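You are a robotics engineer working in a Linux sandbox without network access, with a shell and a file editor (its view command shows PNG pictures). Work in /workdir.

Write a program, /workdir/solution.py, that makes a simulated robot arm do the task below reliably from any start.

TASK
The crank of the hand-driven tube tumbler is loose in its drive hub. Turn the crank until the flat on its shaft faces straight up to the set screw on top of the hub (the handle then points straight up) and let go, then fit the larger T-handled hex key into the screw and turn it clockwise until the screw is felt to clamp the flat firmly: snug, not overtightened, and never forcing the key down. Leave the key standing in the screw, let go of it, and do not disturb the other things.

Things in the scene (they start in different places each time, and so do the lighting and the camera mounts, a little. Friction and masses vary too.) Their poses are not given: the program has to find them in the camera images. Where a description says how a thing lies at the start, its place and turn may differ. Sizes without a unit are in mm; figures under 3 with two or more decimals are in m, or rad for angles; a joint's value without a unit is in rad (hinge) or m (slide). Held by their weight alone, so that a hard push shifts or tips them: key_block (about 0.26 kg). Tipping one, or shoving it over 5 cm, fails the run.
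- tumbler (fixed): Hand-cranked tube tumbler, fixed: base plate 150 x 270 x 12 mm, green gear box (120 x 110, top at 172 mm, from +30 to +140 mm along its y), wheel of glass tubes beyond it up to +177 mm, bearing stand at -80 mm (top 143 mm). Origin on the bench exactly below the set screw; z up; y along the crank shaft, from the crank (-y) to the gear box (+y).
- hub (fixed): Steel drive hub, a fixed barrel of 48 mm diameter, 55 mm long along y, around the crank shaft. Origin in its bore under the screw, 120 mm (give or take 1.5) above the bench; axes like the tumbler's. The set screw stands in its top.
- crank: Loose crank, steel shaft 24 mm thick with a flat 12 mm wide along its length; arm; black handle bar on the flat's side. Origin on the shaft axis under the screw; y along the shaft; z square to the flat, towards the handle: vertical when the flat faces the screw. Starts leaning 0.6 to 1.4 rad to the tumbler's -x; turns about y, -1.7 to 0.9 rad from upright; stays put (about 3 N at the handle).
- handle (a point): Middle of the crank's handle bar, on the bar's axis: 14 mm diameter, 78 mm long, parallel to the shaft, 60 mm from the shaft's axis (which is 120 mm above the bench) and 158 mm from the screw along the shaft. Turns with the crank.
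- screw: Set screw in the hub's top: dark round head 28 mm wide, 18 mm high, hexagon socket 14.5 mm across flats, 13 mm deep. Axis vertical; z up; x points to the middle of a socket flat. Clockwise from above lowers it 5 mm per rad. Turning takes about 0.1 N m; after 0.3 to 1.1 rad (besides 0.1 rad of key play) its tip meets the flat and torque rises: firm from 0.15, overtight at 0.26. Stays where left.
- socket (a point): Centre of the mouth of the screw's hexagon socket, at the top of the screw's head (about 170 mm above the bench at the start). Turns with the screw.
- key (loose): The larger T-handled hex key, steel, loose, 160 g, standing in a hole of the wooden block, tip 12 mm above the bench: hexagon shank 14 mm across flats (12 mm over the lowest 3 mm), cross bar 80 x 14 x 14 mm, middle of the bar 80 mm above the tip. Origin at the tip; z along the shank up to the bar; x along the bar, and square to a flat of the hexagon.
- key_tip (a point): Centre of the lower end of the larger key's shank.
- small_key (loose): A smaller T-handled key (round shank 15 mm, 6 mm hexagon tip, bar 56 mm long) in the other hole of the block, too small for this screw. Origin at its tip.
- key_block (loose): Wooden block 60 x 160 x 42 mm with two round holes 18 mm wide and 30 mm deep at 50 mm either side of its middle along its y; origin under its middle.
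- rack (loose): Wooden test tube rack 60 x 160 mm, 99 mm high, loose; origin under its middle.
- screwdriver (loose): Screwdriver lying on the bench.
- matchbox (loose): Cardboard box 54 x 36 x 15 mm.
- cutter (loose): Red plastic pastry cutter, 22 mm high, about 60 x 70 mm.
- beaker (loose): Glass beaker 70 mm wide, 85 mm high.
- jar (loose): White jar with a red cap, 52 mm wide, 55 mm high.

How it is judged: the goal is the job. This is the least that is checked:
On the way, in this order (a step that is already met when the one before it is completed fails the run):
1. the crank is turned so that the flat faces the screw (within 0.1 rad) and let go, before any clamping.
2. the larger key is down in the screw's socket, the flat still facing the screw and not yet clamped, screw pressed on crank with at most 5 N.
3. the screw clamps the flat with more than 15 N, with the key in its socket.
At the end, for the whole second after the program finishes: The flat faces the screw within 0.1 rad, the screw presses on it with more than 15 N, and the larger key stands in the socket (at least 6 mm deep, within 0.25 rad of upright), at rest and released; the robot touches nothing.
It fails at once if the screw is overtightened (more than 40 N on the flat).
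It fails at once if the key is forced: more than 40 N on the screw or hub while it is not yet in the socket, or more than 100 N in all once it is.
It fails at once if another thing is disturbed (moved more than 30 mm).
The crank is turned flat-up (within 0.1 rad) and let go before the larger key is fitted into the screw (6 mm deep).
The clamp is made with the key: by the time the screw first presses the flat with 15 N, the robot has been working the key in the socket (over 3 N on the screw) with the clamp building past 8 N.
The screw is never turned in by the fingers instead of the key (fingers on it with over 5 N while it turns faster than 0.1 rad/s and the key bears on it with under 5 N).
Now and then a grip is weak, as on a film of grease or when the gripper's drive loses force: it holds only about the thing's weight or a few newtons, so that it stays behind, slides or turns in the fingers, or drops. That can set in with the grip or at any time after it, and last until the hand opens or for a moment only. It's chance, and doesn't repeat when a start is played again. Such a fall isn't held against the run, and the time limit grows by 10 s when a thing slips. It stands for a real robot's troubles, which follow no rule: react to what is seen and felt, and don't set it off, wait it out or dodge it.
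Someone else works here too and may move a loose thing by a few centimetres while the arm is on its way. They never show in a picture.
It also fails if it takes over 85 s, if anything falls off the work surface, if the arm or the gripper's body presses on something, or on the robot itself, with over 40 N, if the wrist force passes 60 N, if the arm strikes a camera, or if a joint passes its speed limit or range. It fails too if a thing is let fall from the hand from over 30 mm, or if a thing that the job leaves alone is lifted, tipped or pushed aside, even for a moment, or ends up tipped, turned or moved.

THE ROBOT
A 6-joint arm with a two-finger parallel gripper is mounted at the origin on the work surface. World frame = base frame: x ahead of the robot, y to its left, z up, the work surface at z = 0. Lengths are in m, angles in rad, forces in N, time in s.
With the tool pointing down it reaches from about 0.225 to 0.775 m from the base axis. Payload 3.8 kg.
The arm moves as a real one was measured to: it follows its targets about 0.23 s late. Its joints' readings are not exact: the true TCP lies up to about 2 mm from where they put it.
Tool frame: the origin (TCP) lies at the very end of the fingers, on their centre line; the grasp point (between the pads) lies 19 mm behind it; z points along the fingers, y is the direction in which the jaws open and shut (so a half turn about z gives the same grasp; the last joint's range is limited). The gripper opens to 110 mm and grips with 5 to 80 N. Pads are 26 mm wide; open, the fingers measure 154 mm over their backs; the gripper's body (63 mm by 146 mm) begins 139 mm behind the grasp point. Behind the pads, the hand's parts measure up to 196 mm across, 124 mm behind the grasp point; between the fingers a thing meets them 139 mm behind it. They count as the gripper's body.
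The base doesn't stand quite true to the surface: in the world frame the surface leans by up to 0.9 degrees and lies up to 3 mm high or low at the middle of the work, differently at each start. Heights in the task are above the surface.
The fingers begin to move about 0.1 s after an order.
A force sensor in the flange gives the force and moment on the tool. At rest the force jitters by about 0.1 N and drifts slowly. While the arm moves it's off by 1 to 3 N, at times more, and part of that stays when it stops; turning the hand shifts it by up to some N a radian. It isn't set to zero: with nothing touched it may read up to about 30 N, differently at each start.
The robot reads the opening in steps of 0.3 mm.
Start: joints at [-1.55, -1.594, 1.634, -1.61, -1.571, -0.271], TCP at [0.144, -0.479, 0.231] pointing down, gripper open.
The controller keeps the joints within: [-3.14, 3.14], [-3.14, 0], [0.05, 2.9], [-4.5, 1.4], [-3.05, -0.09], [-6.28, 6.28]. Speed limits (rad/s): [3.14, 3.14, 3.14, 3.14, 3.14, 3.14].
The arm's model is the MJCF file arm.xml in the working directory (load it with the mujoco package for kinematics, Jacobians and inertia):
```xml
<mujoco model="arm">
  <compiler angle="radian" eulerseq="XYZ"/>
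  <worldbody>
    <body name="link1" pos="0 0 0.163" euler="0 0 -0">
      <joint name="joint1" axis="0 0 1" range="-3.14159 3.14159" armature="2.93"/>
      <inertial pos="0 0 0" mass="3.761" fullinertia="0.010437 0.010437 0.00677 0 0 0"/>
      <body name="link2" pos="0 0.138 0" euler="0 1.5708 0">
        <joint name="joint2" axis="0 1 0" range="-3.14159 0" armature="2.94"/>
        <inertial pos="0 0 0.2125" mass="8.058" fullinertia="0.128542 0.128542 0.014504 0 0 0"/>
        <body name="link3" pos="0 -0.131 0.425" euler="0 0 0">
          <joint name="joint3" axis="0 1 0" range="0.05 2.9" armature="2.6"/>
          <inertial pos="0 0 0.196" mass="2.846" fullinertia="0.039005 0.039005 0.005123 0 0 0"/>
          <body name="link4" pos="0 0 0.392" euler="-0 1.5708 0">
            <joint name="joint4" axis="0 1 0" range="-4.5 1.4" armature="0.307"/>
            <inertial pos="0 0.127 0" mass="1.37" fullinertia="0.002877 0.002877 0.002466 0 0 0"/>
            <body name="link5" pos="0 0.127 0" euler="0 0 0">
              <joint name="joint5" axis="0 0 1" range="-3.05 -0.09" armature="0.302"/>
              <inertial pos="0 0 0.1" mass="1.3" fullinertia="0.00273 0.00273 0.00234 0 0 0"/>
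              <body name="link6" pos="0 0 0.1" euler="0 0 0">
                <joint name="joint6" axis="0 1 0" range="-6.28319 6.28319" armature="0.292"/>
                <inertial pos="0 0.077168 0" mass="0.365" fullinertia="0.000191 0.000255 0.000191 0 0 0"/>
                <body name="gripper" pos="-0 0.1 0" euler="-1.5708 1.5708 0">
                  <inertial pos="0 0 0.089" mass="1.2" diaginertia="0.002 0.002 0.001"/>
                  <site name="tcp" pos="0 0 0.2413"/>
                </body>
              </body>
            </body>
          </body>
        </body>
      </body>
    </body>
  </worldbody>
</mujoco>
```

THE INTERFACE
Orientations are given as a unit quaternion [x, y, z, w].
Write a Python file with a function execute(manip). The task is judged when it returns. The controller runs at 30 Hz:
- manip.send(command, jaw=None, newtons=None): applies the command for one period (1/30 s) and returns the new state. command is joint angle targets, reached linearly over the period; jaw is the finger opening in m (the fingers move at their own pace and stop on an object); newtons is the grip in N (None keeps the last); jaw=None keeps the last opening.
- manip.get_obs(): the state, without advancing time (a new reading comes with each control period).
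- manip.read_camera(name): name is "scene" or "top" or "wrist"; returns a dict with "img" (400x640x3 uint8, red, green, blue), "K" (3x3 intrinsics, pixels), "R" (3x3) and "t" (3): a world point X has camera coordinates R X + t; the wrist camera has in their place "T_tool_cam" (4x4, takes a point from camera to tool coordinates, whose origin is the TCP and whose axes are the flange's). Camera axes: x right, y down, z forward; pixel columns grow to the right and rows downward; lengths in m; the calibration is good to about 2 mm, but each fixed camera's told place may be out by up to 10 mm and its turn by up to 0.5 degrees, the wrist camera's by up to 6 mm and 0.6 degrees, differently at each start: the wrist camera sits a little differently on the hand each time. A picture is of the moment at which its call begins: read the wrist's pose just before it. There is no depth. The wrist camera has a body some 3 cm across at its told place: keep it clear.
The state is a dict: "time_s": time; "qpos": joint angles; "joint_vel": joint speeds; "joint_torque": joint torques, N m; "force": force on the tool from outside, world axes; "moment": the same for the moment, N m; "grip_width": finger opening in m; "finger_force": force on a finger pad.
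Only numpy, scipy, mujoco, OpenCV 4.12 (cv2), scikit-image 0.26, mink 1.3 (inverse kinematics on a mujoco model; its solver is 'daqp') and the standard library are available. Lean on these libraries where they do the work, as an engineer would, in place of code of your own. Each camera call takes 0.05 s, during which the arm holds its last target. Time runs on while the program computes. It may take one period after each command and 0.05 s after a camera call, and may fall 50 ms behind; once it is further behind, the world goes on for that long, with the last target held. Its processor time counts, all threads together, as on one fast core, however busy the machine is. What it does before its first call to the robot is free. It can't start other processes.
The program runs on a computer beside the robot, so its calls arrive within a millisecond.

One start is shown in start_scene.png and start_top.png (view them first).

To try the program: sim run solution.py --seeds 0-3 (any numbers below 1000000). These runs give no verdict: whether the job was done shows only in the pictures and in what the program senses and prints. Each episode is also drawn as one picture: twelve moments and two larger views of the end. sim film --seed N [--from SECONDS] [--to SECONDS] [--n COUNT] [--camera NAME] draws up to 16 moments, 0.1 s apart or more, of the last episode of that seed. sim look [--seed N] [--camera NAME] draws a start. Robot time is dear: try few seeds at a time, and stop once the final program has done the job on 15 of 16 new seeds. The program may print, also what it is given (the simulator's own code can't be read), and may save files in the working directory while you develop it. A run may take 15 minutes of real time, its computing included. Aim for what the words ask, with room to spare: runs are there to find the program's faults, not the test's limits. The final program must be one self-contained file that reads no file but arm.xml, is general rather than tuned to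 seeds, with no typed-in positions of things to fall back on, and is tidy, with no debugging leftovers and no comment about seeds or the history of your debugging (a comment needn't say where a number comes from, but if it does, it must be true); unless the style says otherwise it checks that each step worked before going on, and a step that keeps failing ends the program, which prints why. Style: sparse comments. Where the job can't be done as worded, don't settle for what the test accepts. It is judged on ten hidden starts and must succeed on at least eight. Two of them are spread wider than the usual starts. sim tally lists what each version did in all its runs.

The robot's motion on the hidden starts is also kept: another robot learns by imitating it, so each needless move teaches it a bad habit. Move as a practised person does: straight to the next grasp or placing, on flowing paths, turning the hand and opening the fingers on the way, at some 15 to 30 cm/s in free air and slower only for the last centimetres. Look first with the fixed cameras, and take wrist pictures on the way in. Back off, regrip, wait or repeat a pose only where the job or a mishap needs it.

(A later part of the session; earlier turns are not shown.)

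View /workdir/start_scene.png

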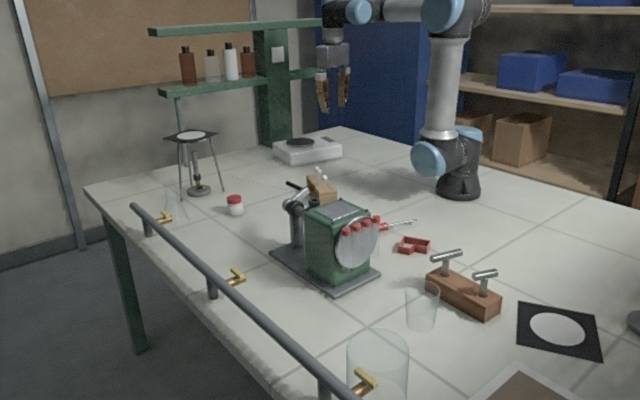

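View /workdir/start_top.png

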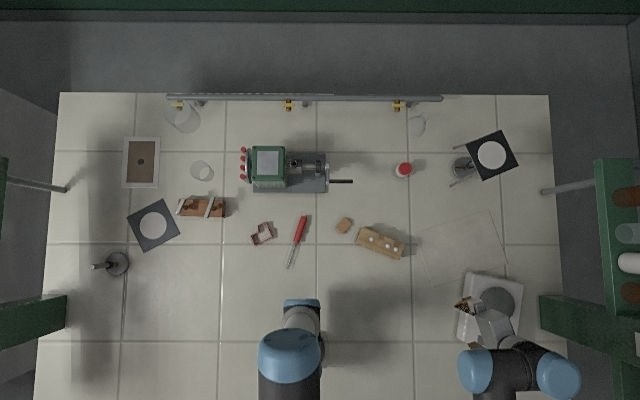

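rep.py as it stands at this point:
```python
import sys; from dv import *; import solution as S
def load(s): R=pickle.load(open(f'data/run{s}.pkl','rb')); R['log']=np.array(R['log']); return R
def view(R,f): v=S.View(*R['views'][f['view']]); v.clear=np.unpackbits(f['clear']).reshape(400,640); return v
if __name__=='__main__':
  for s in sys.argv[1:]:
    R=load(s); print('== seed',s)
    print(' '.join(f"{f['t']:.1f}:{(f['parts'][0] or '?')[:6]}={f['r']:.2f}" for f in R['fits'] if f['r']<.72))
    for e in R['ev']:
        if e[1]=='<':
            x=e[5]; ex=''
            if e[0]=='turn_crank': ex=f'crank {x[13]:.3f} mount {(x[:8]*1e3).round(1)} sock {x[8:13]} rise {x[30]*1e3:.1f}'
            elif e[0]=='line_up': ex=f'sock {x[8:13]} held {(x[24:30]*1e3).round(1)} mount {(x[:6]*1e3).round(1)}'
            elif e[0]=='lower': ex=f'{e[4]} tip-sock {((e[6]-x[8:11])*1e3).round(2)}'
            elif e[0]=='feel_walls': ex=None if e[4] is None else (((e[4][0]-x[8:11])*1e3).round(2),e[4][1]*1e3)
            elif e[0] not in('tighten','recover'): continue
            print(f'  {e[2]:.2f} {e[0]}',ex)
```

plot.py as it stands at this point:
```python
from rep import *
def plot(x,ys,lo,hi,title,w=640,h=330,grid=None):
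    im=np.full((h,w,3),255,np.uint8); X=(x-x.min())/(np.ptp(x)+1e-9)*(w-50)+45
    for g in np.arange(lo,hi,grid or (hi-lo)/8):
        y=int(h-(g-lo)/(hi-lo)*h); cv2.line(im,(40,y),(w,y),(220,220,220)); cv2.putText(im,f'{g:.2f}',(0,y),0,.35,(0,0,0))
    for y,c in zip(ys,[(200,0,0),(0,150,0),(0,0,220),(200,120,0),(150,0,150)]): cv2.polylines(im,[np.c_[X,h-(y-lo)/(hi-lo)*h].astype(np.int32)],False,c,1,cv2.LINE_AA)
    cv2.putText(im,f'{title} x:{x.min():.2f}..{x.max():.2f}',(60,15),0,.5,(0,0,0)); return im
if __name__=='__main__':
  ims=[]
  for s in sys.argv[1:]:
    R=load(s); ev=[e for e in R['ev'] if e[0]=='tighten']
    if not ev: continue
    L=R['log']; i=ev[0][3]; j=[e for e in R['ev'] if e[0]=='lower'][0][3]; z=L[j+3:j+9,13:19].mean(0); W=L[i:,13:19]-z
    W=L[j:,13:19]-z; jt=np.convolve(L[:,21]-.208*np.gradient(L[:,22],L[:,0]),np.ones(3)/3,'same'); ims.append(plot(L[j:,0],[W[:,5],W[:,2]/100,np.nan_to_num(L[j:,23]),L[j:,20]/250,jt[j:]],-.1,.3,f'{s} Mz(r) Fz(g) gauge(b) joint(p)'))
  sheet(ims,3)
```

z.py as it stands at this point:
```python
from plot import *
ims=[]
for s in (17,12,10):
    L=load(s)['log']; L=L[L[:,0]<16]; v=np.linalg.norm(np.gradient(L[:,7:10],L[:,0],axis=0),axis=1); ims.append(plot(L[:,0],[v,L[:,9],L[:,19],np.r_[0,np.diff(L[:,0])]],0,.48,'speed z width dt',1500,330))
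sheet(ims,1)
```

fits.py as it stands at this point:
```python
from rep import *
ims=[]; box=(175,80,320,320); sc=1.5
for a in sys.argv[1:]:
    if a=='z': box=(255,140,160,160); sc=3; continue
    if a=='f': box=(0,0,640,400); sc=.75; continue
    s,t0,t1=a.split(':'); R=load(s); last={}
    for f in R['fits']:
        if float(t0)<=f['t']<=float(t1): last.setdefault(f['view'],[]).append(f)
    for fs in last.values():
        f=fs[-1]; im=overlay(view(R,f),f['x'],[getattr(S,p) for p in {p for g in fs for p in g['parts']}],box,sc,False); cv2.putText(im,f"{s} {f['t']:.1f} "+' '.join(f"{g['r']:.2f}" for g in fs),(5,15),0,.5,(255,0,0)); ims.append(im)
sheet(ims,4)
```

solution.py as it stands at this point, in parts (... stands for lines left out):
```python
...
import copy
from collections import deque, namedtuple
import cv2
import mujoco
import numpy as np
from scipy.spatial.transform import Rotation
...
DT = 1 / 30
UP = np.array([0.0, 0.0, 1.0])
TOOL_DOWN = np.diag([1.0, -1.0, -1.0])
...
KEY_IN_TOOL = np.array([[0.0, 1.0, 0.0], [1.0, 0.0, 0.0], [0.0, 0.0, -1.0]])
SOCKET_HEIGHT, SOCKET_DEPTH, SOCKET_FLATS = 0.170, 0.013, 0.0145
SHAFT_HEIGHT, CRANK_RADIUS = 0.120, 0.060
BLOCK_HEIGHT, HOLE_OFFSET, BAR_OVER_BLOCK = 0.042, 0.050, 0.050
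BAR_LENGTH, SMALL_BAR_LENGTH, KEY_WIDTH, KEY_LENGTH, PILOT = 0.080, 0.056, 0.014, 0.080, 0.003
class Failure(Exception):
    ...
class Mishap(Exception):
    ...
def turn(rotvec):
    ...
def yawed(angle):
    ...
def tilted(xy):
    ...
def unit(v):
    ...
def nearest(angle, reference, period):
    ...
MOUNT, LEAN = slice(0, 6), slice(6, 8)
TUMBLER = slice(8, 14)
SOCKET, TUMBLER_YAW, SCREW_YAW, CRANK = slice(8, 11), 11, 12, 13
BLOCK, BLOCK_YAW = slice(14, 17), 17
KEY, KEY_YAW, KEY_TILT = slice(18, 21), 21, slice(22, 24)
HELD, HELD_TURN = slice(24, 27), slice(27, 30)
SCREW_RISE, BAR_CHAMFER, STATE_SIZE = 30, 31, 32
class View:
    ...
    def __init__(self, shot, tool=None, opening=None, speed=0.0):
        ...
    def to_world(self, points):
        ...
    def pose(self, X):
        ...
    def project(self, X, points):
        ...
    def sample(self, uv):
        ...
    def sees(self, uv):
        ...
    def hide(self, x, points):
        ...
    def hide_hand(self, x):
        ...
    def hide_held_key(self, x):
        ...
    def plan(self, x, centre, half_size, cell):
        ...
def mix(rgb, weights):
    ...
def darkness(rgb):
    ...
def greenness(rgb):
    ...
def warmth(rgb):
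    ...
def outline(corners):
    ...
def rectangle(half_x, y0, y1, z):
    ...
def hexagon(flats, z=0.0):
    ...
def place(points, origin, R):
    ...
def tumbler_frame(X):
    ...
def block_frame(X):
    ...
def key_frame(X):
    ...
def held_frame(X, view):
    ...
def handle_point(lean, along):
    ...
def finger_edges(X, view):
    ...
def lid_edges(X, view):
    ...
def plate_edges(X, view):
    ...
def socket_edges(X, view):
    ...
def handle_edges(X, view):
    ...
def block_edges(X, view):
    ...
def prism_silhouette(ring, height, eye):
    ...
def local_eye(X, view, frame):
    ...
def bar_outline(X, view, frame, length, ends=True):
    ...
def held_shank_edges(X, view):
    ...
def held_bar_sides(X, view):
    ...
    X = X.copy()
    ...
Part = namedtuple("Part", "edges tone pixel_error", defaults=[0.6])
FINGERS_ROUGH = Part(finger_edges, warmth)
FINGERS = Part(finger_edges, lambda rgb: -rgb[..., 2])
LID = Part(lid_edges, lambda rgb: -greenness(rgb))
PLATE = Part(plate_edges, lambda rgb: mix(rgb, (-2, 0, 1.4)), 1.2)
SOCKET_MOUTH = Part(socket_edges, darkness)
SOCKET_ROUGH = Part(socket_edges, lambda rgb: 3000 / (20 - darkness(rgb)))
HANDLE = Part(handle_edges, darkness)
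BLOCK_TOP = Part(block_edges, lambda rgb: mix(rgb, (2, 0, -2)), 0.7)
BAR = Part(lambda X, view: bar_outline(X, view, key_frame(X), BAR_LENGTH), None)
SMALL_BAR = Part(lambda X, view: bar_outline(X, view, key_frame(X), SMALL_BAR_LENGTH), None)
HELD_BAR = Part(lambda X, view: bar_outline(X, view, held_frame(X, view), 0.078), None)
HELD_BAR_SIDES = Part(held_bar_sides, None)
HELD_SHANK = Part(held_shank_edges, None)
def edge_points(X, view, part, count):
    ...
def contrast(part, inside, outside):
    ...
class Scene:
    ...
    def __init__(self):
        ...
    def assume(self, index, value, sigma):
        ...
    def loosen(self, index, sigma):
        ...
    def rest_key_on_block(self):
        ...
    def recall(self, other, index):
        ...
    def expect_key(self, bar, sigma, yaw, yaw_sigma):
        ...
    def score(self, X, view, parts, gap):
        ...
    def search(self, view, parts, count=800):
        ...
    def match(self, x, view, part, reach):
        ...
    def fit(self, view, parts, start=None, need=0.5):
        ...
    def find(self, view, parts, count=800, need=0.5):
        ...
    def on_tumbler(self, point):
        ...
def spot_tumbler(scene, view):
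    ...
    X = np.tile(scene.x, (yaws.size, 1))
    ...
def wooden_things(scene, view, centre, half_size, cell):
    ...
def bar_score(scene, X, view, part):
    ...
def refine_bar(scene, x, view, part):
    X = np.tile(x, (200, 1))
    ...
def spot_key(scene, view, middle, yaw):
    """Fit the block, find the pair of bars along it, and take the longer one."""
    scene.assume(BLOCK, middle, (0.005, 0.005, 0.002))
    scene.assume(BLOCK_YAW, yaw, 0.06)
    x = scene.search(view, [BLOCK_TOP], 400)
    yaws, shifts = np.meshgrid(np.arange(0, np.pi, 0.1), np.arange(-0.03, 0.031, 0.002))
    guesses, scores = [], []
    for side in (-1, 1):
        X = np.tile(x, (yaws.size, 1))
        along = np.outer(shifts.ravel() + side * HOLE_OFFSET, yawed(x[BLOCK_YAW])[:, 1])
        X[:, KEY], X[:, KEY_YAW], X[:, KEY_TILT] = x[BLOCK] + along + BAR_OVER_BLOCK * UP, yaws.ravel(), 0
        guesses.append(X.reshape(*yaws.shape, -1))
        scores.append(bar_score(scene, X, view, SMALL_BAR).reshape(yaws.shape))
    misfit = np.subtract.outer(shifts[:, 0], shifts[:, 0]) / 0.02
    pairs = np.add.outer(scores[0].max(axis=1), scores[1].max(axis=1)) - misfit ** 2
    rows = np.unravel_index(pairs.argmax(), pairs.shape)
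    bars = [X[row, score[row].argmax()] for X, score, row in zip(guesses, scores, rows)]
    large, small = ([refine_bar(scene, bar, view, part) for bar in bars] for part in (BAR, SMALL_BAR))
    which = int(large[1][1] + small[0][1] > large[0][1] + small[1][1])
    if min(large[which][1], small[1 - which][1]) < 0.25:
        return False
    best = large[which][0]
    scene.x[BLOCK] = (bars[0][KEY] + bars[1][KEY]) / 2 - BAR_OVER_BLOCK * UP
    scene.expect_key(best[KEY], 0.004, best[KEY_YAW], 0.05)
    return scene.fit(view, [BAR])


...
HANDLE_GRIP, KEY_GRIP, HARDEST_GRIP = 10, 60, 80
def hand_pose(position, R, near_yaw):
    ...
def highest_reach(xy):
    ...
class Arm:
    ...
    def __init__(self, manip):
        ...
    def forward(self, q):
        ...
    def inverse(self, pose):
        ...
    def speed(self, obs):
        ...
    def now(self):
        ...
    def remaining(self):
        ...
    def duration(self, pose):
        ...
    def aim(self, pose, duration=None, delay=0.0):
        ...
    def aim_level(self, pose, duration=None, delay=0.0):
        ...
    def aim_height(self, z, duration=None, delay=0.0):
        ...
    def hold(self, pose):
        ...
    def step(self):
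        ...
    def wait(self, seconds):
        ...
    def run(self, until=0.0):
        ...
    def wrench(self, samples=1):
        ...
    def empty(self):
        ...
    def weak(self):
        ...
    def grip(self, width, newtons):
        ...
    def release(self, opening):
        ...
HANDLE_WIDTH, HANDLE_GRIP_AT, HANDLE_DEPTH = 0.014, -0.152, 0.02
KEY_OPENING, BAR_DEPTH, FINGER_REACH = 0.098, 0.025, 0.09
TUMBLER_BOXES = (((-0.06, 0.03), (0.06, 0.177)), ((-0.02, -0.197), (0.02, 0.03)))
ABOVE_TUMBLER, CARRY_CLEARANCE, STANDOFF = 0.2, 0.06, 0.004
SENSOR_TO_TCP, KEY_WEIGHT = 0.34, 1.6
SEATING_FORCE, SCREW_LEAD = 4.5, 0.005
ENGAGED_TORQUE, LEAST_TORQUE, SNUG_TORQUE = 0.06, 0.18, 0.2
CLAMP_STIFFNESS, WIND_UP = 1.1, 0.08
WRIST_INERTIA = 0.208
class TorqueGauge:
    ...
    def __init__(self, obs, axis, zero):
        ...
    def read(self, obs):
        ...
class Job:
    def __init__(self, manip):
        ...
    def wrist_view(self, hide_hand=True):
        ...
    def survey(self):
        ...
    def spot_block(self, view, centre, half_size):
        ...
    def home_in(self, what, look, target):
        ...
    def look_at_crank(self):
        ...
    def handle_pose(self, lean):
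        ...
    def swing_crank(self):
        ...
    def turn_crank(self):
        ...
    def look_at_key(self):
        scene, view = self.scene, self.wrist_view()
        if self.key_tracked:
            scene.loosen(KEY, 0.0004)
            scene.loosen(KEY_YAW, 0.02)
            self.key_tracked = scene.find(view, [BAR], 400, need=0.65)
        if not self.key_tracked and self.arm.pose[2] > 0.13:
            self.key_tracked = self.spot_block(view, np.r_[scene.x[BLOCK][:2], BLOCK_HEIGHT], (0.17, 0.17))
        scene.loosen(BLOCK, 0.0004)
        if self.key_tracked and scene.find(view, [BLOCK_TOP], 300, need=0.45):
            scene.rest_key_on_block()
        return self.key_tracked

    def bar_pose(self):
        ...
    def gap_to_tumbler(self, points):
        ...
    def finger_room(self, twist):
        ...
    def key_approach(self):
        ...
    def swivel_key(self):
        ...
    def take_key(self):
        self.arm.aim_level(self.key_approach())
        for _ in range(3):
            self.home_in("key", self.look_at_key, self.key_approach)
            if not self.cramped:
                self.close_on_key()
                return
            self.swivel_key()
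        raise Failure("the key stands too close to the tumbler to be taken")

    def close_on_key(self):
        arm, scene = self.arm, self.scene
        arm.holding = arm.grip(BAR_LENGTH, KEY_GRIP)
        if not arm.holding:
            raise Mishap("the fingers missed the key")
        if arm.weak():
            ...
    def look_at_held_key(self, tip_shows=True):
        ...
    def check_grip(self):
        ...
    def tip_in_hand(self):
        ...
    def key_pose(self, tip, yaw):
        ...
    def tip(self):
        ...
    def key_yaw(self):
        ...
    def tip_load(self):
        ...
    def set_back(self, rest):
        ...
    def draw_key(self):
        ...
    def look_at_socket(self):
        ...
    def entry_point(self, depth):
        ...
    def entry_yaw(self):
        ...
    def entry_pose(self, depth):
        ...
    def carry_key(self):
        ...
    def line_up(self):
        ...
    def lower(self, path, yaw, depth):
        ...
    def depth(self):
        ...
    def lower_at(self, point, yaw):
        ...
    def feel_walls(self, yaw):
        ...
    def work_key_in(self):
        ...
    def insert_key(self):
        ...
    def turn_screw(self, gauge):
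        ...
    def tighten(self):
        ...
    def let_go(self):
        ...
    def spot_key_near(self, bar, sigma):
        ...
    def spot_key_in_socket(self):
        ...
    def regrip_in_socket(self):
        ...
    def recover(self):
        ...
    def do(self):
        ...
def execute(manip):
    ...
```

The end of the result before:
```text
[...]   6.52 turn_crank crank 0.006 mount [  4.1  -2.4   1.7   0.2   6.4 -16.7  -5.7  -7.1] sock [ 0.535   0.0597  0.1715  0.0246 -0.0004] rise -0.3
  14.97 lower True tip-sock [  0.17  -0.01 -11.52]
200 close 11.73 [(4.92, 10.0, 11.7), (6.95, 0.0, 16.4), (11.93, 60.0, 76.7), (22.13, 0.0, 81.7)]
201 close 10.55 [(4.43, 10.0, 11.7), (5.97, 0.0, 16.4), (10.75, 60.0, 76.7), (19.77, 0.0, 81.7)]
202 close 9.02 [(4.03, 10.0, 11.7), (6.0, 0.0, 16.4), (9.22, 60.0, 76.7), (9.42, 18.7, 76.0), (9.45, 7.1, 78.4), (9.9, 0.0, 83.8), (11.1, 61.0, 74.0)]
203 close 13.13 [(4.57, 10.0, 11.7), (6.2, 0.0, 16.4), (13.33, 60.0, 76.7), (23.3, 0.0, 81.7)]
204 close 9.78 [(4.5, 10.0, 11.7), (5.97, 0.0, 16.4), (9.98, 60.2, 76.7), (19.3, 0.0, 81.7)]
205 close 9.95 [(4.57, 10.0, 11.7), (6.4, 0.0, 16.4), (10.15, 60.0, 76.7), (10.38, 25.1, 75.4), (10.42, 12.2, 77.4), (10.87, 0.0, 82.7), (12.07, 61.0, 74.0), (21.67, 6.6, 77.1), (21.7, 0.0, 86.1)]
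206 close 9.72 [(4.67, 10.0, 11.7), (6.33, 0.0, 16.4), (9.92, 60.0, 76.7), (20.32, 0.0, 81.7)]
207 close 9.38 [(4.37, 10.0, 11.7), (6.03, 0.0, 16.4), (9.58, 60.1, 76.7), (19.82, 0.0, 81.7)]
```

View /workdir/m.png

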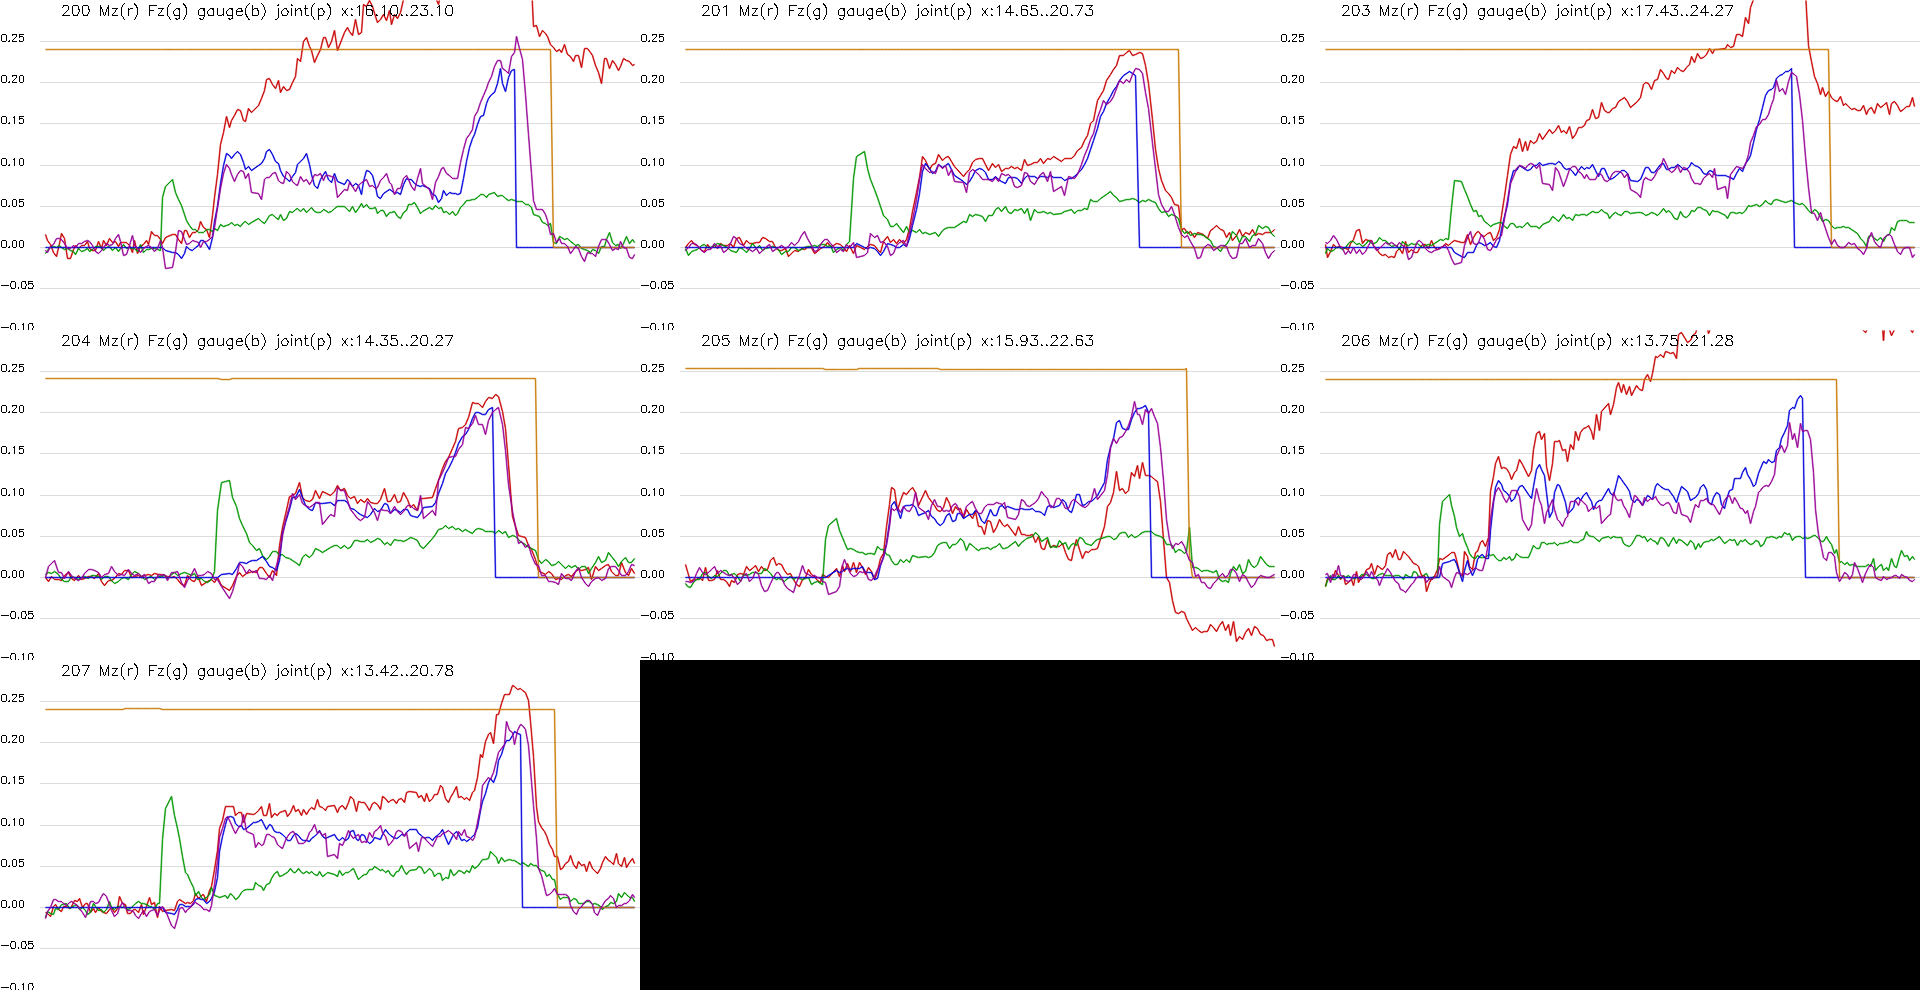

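```bash
cd /workdir; export OMP_NUM_THREADS=1; python rep.py 202 | grep line_up; cat > z.py <<'E'
from plot import *
for s in (202,2):
    R=load(s); L=R['log']; i,j=[e[3] for e in R['ev'] if e[0]=='feel_walls'][:2]; k=[e[3] for e in R['ev'] if e[0]=='lower'][0]; z=L[k+2:k+7,13:19].mean(0); print(s,'yaw',L[i,10:13])
    for l in L[i-4:j+6:3]: print(((l[1:4]-L[i,7:10])*1e3).round(2),((l[7:10]-L[i,7:10])*1e3).round(2),np.round([-(l[17]-z[4])/.4,(l[16]-z[3])/.4,l[15]-z[2]],2))
E
python z.py; python fits.py z 202:13.3:15.4 200:9.8:11 203:9.1:10.6
```

View /workdir/m.png

```text
  14.50 line_up sock [ 0.5205 -0.0471  0.1665  0.0689  1.0435] held [ -0.1  -0.1 -25.2   1.5  -0.9   6.6] mount [-4.5 -2.2 -1.4 -4.1 -0.1 -6.5]
  23.88 line_up sock [ 0.5206 -0.0469  0.1656  0.0675  0.0508] held [ -0.1  -0.1 -25.5   0.6  -0.9   8. ] mount [-4.6 -2.2 -1.3 -4.2  0.2 -6.5]
  33.23 line_up sock [ 0.5206 -0.047   0.1659  0.0675  1.0629] held [ -0.2  -0.1 -25.6   0.4  -0.3   8.1] mount [-4.6 -2.2 -1.2 -4.3  0.3 -6.4]
202 yaw [ 1.5737  0.0006 -0.0021]
[-0.09  0.28 -1.18] [-0.11 -0.18  1.34] [ 0.02 -0.02  0.77]
[-0.03 -0.15  0.72] [ 0.07 -0.14  0.51] [-0.85 -0.44  8.45]
[-0.   -0.15  0.97] [-0.08  0.   -0.08] [ 0.54 -0.13  0.48]
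[ 0.05 -0.16  1.49] [-0.07 -0.08  0.32] [ 0.25 -0.12  0.47]
[ 0.09 -0.17  1.92] [-0.05 -0.11  0.78] [ 0.12 -0.14  0.03]
[ 0.4  -0.17  2.01] [-0.01 -0.13  1.25] [-0.02 -0.01 -0.14]
[ 0.75 -0.17  2.01] [ 0.1  -0.12  1.59] [-0.01 -0.01  0.26]
[ 1.1  -0.17  2.01] [ 0.34 -0.11  1.76] [-0.02 -0.    0.56]
[ 1.45 -0.17  2.01] [ 0.64 -0.14  1.83] [0.   0.01 0.49]
[ 1.8  -0.18  2.01] [ 0.97 -0.15  1.87] [ 0.01 -0.01  0.59]
[ 2.15 -0.18  2.01] [ 1.32 -0.15  1.88] [ 0.01 -0.01  0.62]
[-0.05  0.09  2.01] [ 1.61 -0.16  1.87] [-0.61 -0.02  0.42]
[-0.22  0.4   2.01] [ 1.42 -0.13  1.85] [ 0.06 -0.03  0.36]
[-0.4   0.7   2.01] [0.65 0.1  1.89] [-0.02  0.01  0.75]
[-0.57  1.01  2.01] [0.09 0.43 1.89] [ 0.02 -0.01  0.57]
[-0.75  1.31  2.01] [-0.27  0.67  1.9 ] [ 0.11 -0.09  1.06]
[-0.92  1.61  2.01] [-0.52  0.95  1.91] [ 0.17 -0.17  1.  ]
[-1.09  1.92  2.01] [-0.72  1.24  1.91] [ 0.21 -0.22  0.79]
[-0.05 -0.43  2.01] [-0.9   1.53  1.91] [ 0.28 -0.3   1.04]
[-0.23 -0.73  2.01] [-0.84  1.24  1.92] [ 0.09 -0.15  1.08]
[-0.41 -1.03  2.01] [-0.57  0.37  1.9 ] [ 0.03 -0.06  0.3 ]
[-0.58 -1.33  2.01] [-0.49 -0.31  1.89] [ 0.03 -0.01  0.71]
[-0.76 -1.63  2.01] [-0.54 -0.79  1.89] [0.01 0.01 0.61]
[-0.94 -1.94  2.01] [-0.66 -1.18  1.89] [ 0.01 -0.01  0.39]
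[-1.11 -2.24  2.01] [-0.8  -1.52  1.89] [0.01 0.02 0.48]
[-1.29 -2.54  2.01] [-0.95 -1.84  1.9 ] [0.31 0.04 0.4 ]
[-1.47 -2.84  2.01] [-1.07 -2.14  1.92] [ 0.67  0.09 -0.11]
[-0.64 -1.04  2.01] [-1.18 -2.39  1.93] [0.96 0.1  0.33]
[-0.35 -0.41  2.01] [-1.06 -2.01  1.93] [ 0.31 -0.01  0.73]
2 yaw [ 1.6299 -0.0104  0.0039]
[ 0.05  0.21 -0.69] [ 0.07 -0.18  1.77] [ 0.    0.02 -0.16]
[ 0.14 -0.11  1.22] [ 0.12 -0.07  0.84] [ 0.19 -0.34  0.36]
[ 0.14 -0.11  1.44] [ 0.04 -0.07  0.23] [ 0.25 -0.41  0.28]
[ 0.13 -0.09  1.89] [ 0.07 -0.14  0.71] [ 0.23 -0.32  0.23]
[ 0.12 -0.08  2.27] [ 0.09 -0.14  1.17] [ 0.2  -0.33  0.14]
[ 0.42 -0.06  2.34] [ 0.08 -0.14  1.58] [ 0.11 -0.29  0.35]
[ 0.77 -0.04  2.34] [ 0.13 -0.08  1.89] [ 0.01 -0.02  0.49]
[ 1.12 -0.02  2.34] [ 0.38 -0.05  2.04] [ 0.   -0.01  0.46]
[1.47 0.   2.34] [ 0.66 -0.02  2.11] [-0.    0.    0.68]
[1.82 0.02 2.34] [0.99 0.   2.14] [-0.   -0.02  0.26]
[2.17 0.04 2.34] [1.33 0.02 2.13] [ 0.01 -0.01  0.47]
[-0.04  0.17  2.34] [1.62 0.03 2.13] [-0.81 -0.07  0.85]
[-0.24  0.46  2.34] [1.42 0.06 2.08] [ 0.1  -0.03  0.22]
[-0.43  0.76  2.34] [0.65 0.23 2.14] [-0.04  0.    0.44]
[-0.62  1.05  2.34] [0.07 0.45 2.16] [-0.05  0.    0.14]
[-0.82  1.34  2.34] [-0.3   0.7   2.16] [ 0.16 -0.21 -0.28]
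[-0.07 -0.45  2.34] [-0.53  0.92  2.18] [ 0.32 -0.36 -0.15]
[-0.22 -0.76  2.34] [-0.45  0.49  2.17] [ 0.08 -0.22  0.03]
[-0.38 -1.08  2.34] [-0.37 -0.06  2.15] [-0.02 -0.   -0.23]
[-0.54 -1.39  2.34] [-0.38 -0.55  2.14] [-0.02  0.   -0.22]
[-0.69 -1.7   2.34] [-0.47 -0.95  2.14] [-0.03  0.01  0.07]
[-0.85 -2.02  2.34] [-0.6  -1.29  2.15] [-0.04  0.   -1.02]
[-1.01 -2.33  2.34] [-0.74 -1.62  2.15] [-0.03  0.   -0.68]
[-1.16 -2.64  2.34] [-0.89 -1.93  2.15] [ 0.07  0.15 -0.62]
[-1.11 -2.6   2.34] [-0.99 -2.21  2.17] [ 0.64  0.37 -0.6 ]
[-0.04 -0.91  2.34] [-1.02 -2.34  2.2 ] [ 0.76  0.46 -0.59]
```

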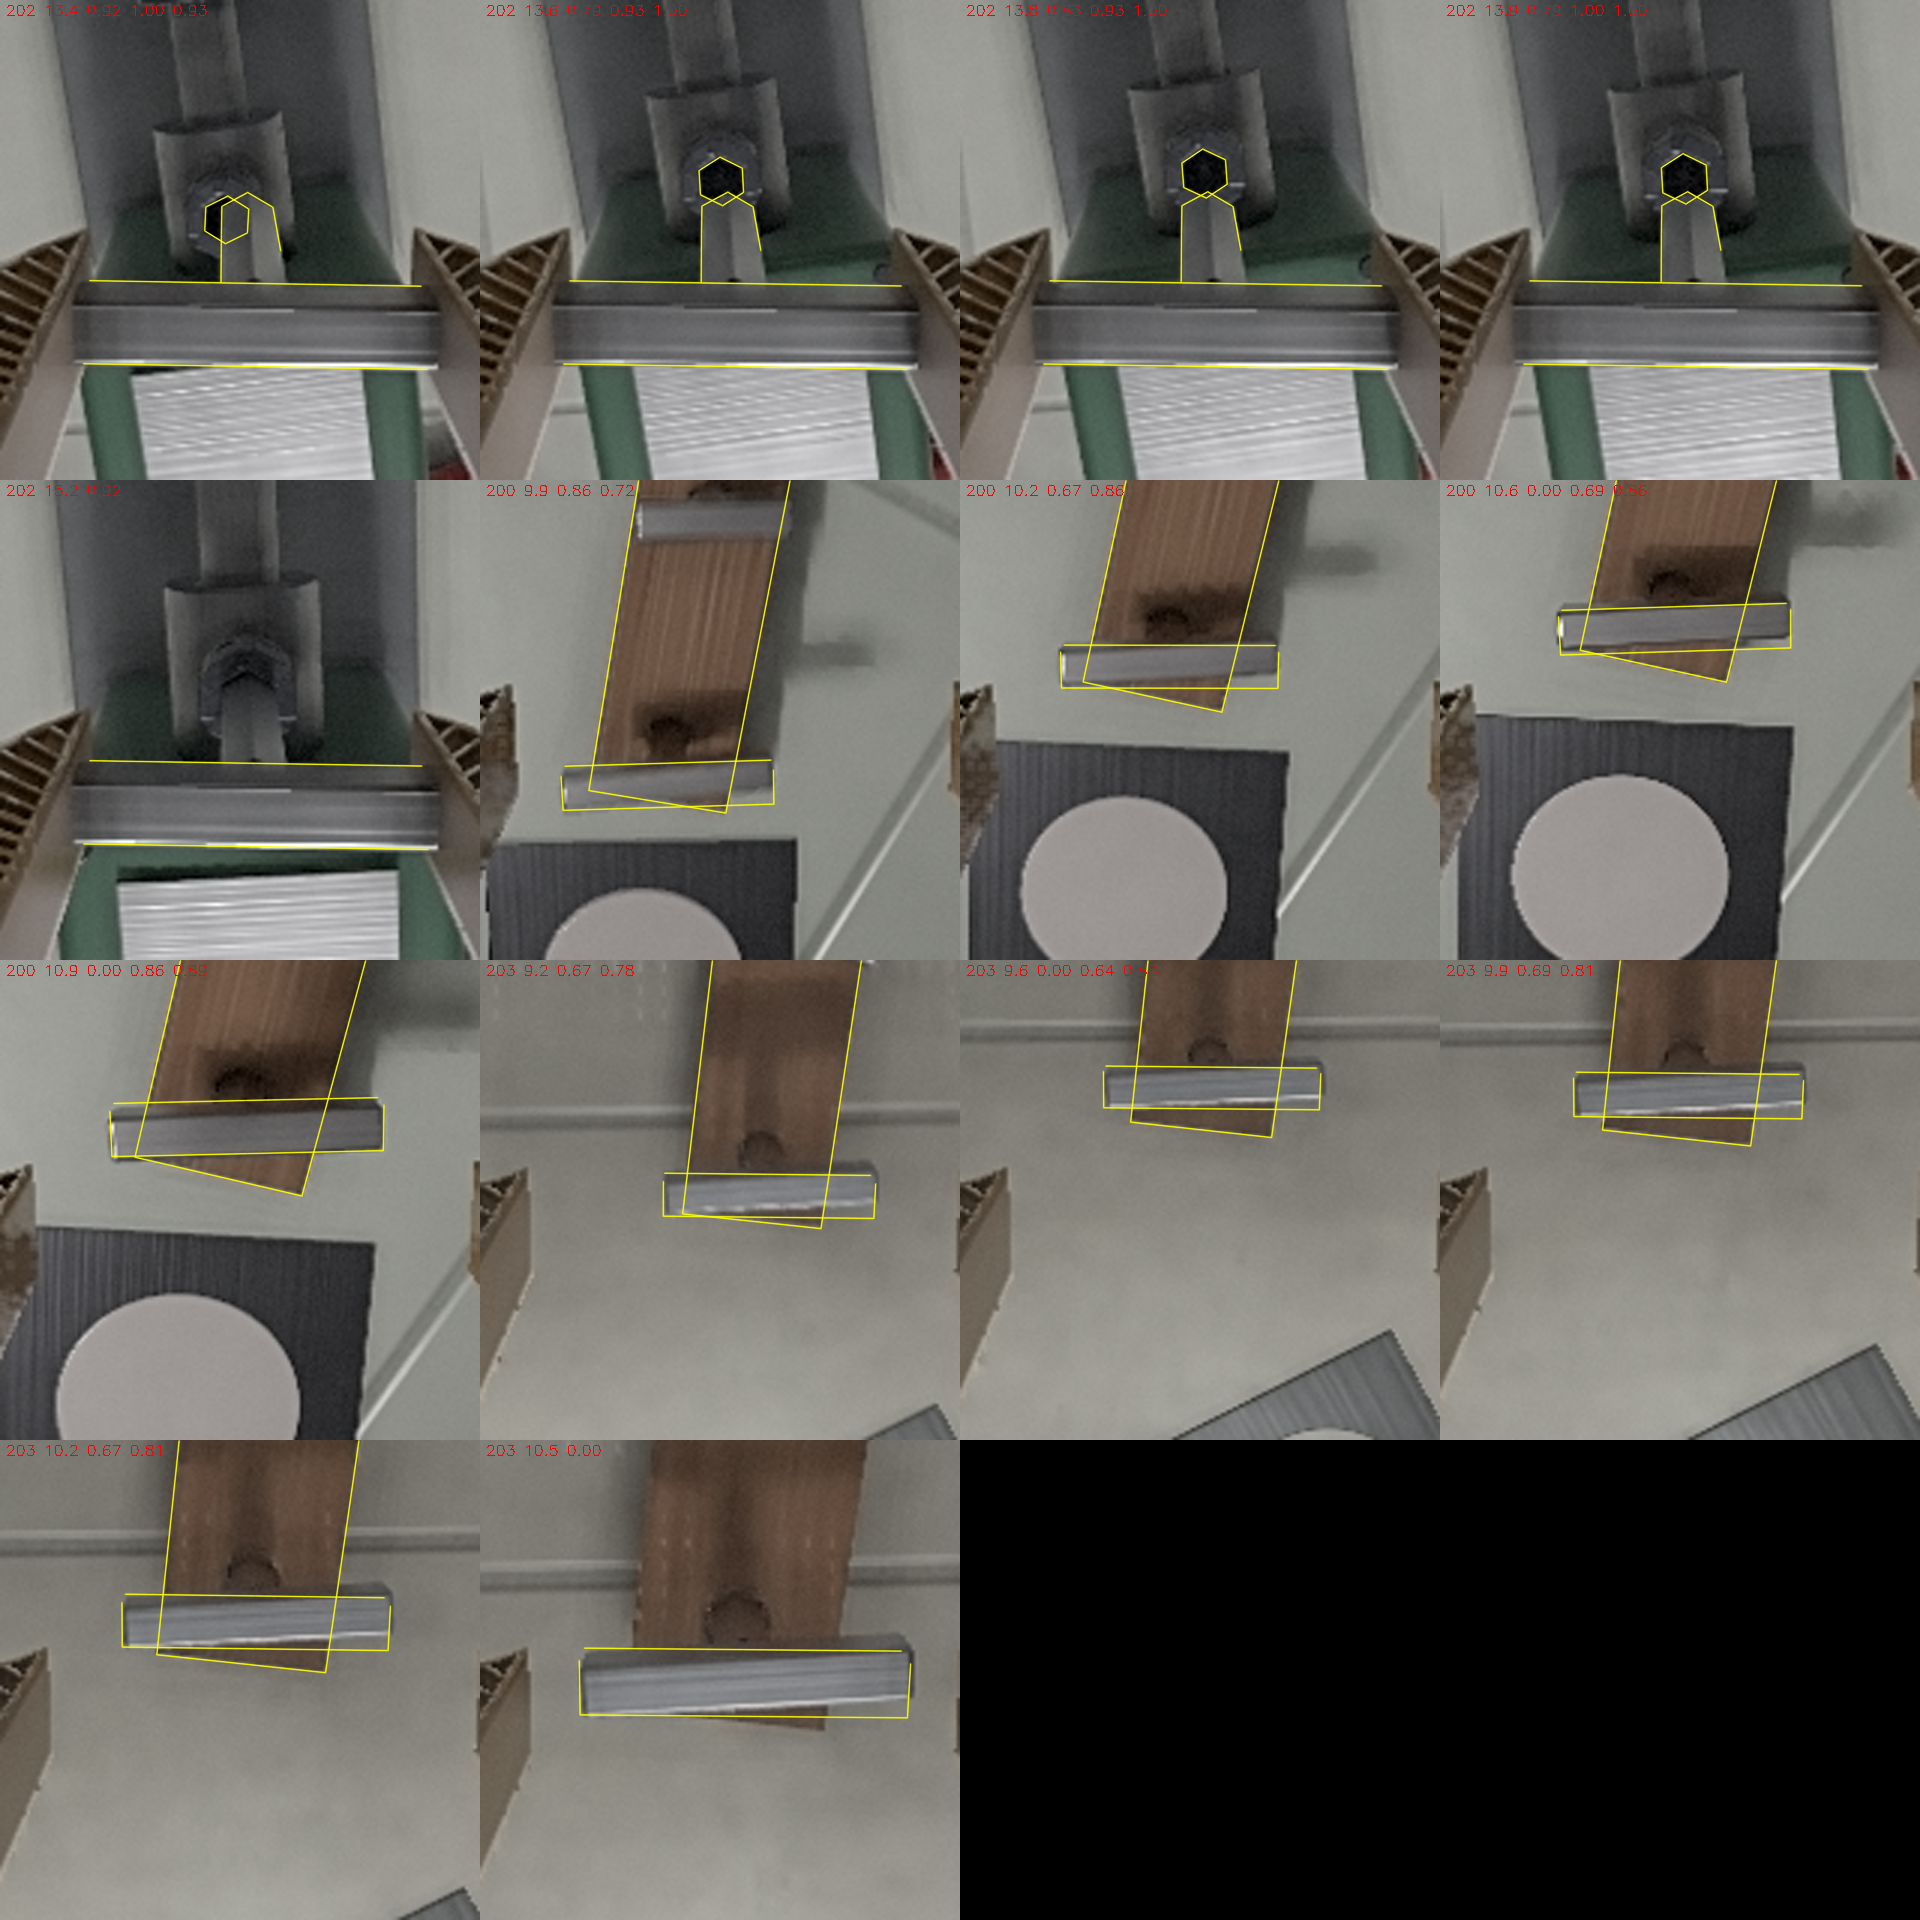

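```bash
cd /workdir; export OMP_NUM_THREADS=1; python - <<'E'
def rep(a,b):
    global s
    assert a in s,a
    s=s.replace(a,b)
s=open('part_vis.py').read()
rep("    return scene.fit(view, [BAR])","    return scene.find(view, [BAR], 600)")
rep("best[KEY], 0.004, best","best[KEY], (0.002, 0.002, 0.005), best")
open('part_vis.py','w').write(s)
s=open('part_job.py').read()
rep("scene.loosen(KEY, 0.0004)","scene.loosen(KEY, 0.0008)"); rep("KEY_YAW, 0.02)","KEY_YAW, 0.035)"); rep("[BAR], 400, need=0.65","[BAR], 500, need=0.62")
open('part_job.py','w').write(s)
E
cat part_vis.py part_arm.py part_job.py > solution.py
cat > t5.py <<'E'
from rep import *
import types
ALL=[0,1,2,3,4,5,6,8,9,10,11,12,13,14,15,16,17]+list(range(200,208))
for s in ALL:
    R=load(s); t1=[e[2] for e in R['ev'] if e[0]=='close_on_key'][0]; F=[f for f in R['fits'] if f['parts']==['BAR'] and 1<f['t']<=t1]; F=list({f['view']:f for f in F}.values())
    j=object.__new__(S.Job); j.scene=sc=S.Scene(); n=len(F[0]['x']); sc.x[:n]=F[0]['x0']; sc.P[:n,:n]=F[0]['P0']; j.key_tracked=False; out=[]; ys=[]
    for f in F:
        v=view(R,f); j.wrist_view=lambda:v; j.arm=types.SimpleNamespace(pose=v.tool[0]); out.append(float(j.look_at_key())); ys.append(sc.x[21])
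    L=R['log']; e=[e for e in R['ev'] if e[0]=='lower']; a,b=e[0][3],e[1][3]; z=L[a+2:a+8,13:19].mean(0); W=L[b-18:b-8,13:19].mean(0)-z; f=np.array([-W[4],W[3]])/.4; y=L[b,10]
    print(s,np.round(out,2),np.round(S.nearest(np.array(ys)-ys[-1],0,np.pi),2),'Fx_tool',round(f@[np.cos(y),np.sin(y)],2),'Fy',round(f@[np.sin(y),-np.cos(y)],2),'d',round((e[1][5][10]-e[1][6][2])*1e3,1))
E
python t5.py
cat > t6.py <<'E'
from rep import *
D=[]
for s in [4,5,6,8,9,10,11,12,13,14,15,16,17,118,200,201,203,204,205,206,207]:
    R=load(s); L=R['log']; e=[e[3] for e in R['ev'] if e[0]=='tighten']; L=L[e[0]-1:e[1]]; a=np.gradient(L[:,22],L[:,0]); D.append(L)
def run(L,q,k,I=.208):
    d=np.array([L[0,18],0]); P=np.diag([.02,.2])**2; out=[];off=[]
    for i in range(2,len(L)):
        ine=I*np.diff(L[i-2:i+1,22])/np.diff(L[i-2:i+1,0]); o=L[i-1,18]-L[i-1,21]+ine.mean(); F=np.array([[1,L[i-2,10]-L[i-1,10]],[0,1]]); d=F@d; P=F@P@F.T+np.diag([q,.005])**2
        g=P[0]/(P[0,0]+.017**2+k*ine@ine/2+(np.diff(ine)[0]/2)**2*(k<1)); d=d+g*(o-d[0]); P=P-np.outer(g,P[0]); out.append(d[0]); off.append(o)
    return np.mean(np.array(off)[-9:]-np.array(out)[-9:]), np.std((L[2:,18]/2+L[1:-1,18]/2-out)[40:-28])
for q,k in((.002,1),(.002,.03),(.004,.03),(.006,.03),(.009,.03)):
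    r=np.array([run(L,q,k) for L in D]); print(q,k,'end err',r[:,0].mean().round(4),r[:,0].std().round(4),abs(r[:,0]).max().round(3),'running sd',r[:,1].mean().round(4),r[:,1].max().round(4))
E
python t6.py
```

```text
0 [0.   1.   0.89 0.97 0.97 0.97 0.97 1.  ] [-0.07  0.07  0.    0.    0.   -0.   -0.    0.  ] Fx_tool 0.16 Fy -0.09 d 16.8
0.002 1 end err 0.0007 0.0117 0.028 running sd 0.0071 0.0163
0.002 0.03 end err 0.0001 0.0074 0.014 running sd 0.0072 0.0156
0.004 0.03 end err 0.0009 0.0051 0.012 running sd 0.0072 0.0147
0.006 0.03 end err 0.0012 0.004 0.012 running sd 0.0073 0.0141
0.009 0.03 end err 0.0011 0.0034 0.011 running sd 0.0077 0.0135
Traceback (most recent call last):
  File "/workdir/t5.py", line 9, in <module>
    L=R['log']; e=[e for e in R['ev'] if e[0]=='lower']; a,b=e[0][3],e[1][3]; z=L[a+2:a+8,13:19].mean(0); W=L[b-18:b-8,13:19].mean(0)-z; f=np.array([-W[4],W[3]])/.4; y=L[b,10]
                                                             ~^^^
IndexError: list index out of range
```

```bash
cd /workdir; export OMP_NUM_THREADS=1; sed -i 's/ALL=\[0,1,/ALL=[/' t5.py; python t5.py
```

```text
2 [1.   0.94 0.89 0.97 0.94 0.92] [0.02 0.   0.   0.   0.   0.  ] Fx_tool -0.0 Fy -0.01 d 1.7
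3 [1.   0.89 0.83 0.94 1.   0.94] [ 0.01  0.01 -0.    0.    0.01  0.  ] Fx_tool -0.39 Fy 0.27 d 13.8
4 [1.   0.92 0.92 0.97 0.89 0.94] [ 0.  0. -0.  0.  0.  0.] Fx_tool 0.23 Fy -0.26 d 17.8
5 [1.   0.86 0.89 0.64 0.94 0.9 ] [-0.   -0.06  0.01 -0.04  0.    0.  ] Fx_tool 0.03 Fy -0.04 d 9.7
6 [1.   0.94 0.94 1.   0.97 1.  ] [ 0.  0. -0.  0. -0.  0.] Fx_tool -0.28 Fy 0.2 d 13.3
8 [1.   0.94 0.92 1.   0.97 1.  ] [-0.    0.    0.    0.01  0.    0.  ] Fx_tool 0.08 Fy 0.05 d 17.6
9 [1.   0.86 0.97 0.89 0.89 0.94] [0.   0.01 0.   0.   0.   0.  ] Fx_tool 0.12 Fy 0.05 d 17.1
10 [1.   0.97 0.89 1.   0.97 0.93] [-0.01  0.01  0.01  0.01  0.    0.  ] Fx_tool -0.45 Fy 0.27 d 12.4
11 [1.   0.67 0.72 0.94 0.97 0.81] [ 0.07  0.07  0.07  0.   -0.01  0.  ] Fx_tool 0.01 Fy 0.43 d 14.7
12 [1.   0.92 0.86 0.94 1.   0.94] [-0.01 -0.   -0.   -0.    0.    0.  ] Fx_tool -0.15 Fy 0.06 d 13.9
13 [1.   1.   0.97 0.92 0.94 0.93] [ 0.   -0.01  0.   -0.01  0.    0.  ] Fx_tool 0.03 Fy -0.01 d 14.0
14 [1.   1.   0.97 0.97 0.97 0.97] [-0.09 -0.   -0.   -0.01 -0.01  0.  ] Fx_tool 0.14 Fy -0.27 d 16.2
15 [1.   1.   1.   0.75 0.72 0.83] [-0.01 -0.05 -0.06 -0.01  0.    0.  ] Fx_tool 0.03 Fy -0.01 d 2.3
16 [1.   0.92 0.89 0.94 1.   1.  ] [-0.   -0.    0.01  0.    0.    0.  ] Fx_tool -0.13 Fy -0.11 d 12.6
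17 [1.   0.92 0.89 0.94 0.97 0.97] [ 0.  0. -0.  0. -0.  0.] Fx_tool -0.17 Fy 0.02 d 14.3
200 [1.   0.75 0.69 0.81 0.92 0.97] [-0.01 -0.05 -0.    0.03  0.    0.  ] Fx_tool -0.29 Fy 0.16 d 10.7
201 [1.   0.94 0.94 1.   0.94 0.94] [ 0.  0.  0.  0. -0.  0.] Fx_tool -0.02 Fy 0.28 d 14.7
202 [1.   0.81 0.92 0.97 0.94 0.97] [-0.   -0.01  0.    0.   -0.    0.  ] Fx_tool -0.0 Fy -0.0 d 1.9
203 [1.   0.89 0.92 0.92 0.92 0.97 0.94 0.97 0.97 0.92 0.94] [-0.    0.01  0.    0.    0.    0.    0.01  0.    0.01  0.    0.  ] Fx_tool -0.3 Fy 0.32 d 11.6
204 [1.   0.92 0.83 1.   1.   0.97] [ 0.02  0.   -0.   -0.   -0.    0.  ] Fx_tool -0.26 Fy 0.16 d 14.7
205 [1.   0.97 0.92 0.97 0.92 0.94] [ 0.06 -0.01  0.01  0.    0.    0.  ] Fx_tool -0.1 Fy 0.07 d 13.0
206 [1.   0.92 0.92 0.92 0.92 0.88] [ 0.02  0.    0.   -0.   -0.    0.  ] Fx_tool -0.27 Fy 0.44 d 11.6
207 [1.   0.81 0.94 0.94 0.97 0.97] [-0.02 -0.01  0.   -0.    0.    0.  ] Fx_tool -0.4 Fy 0.14 d 11.5
```

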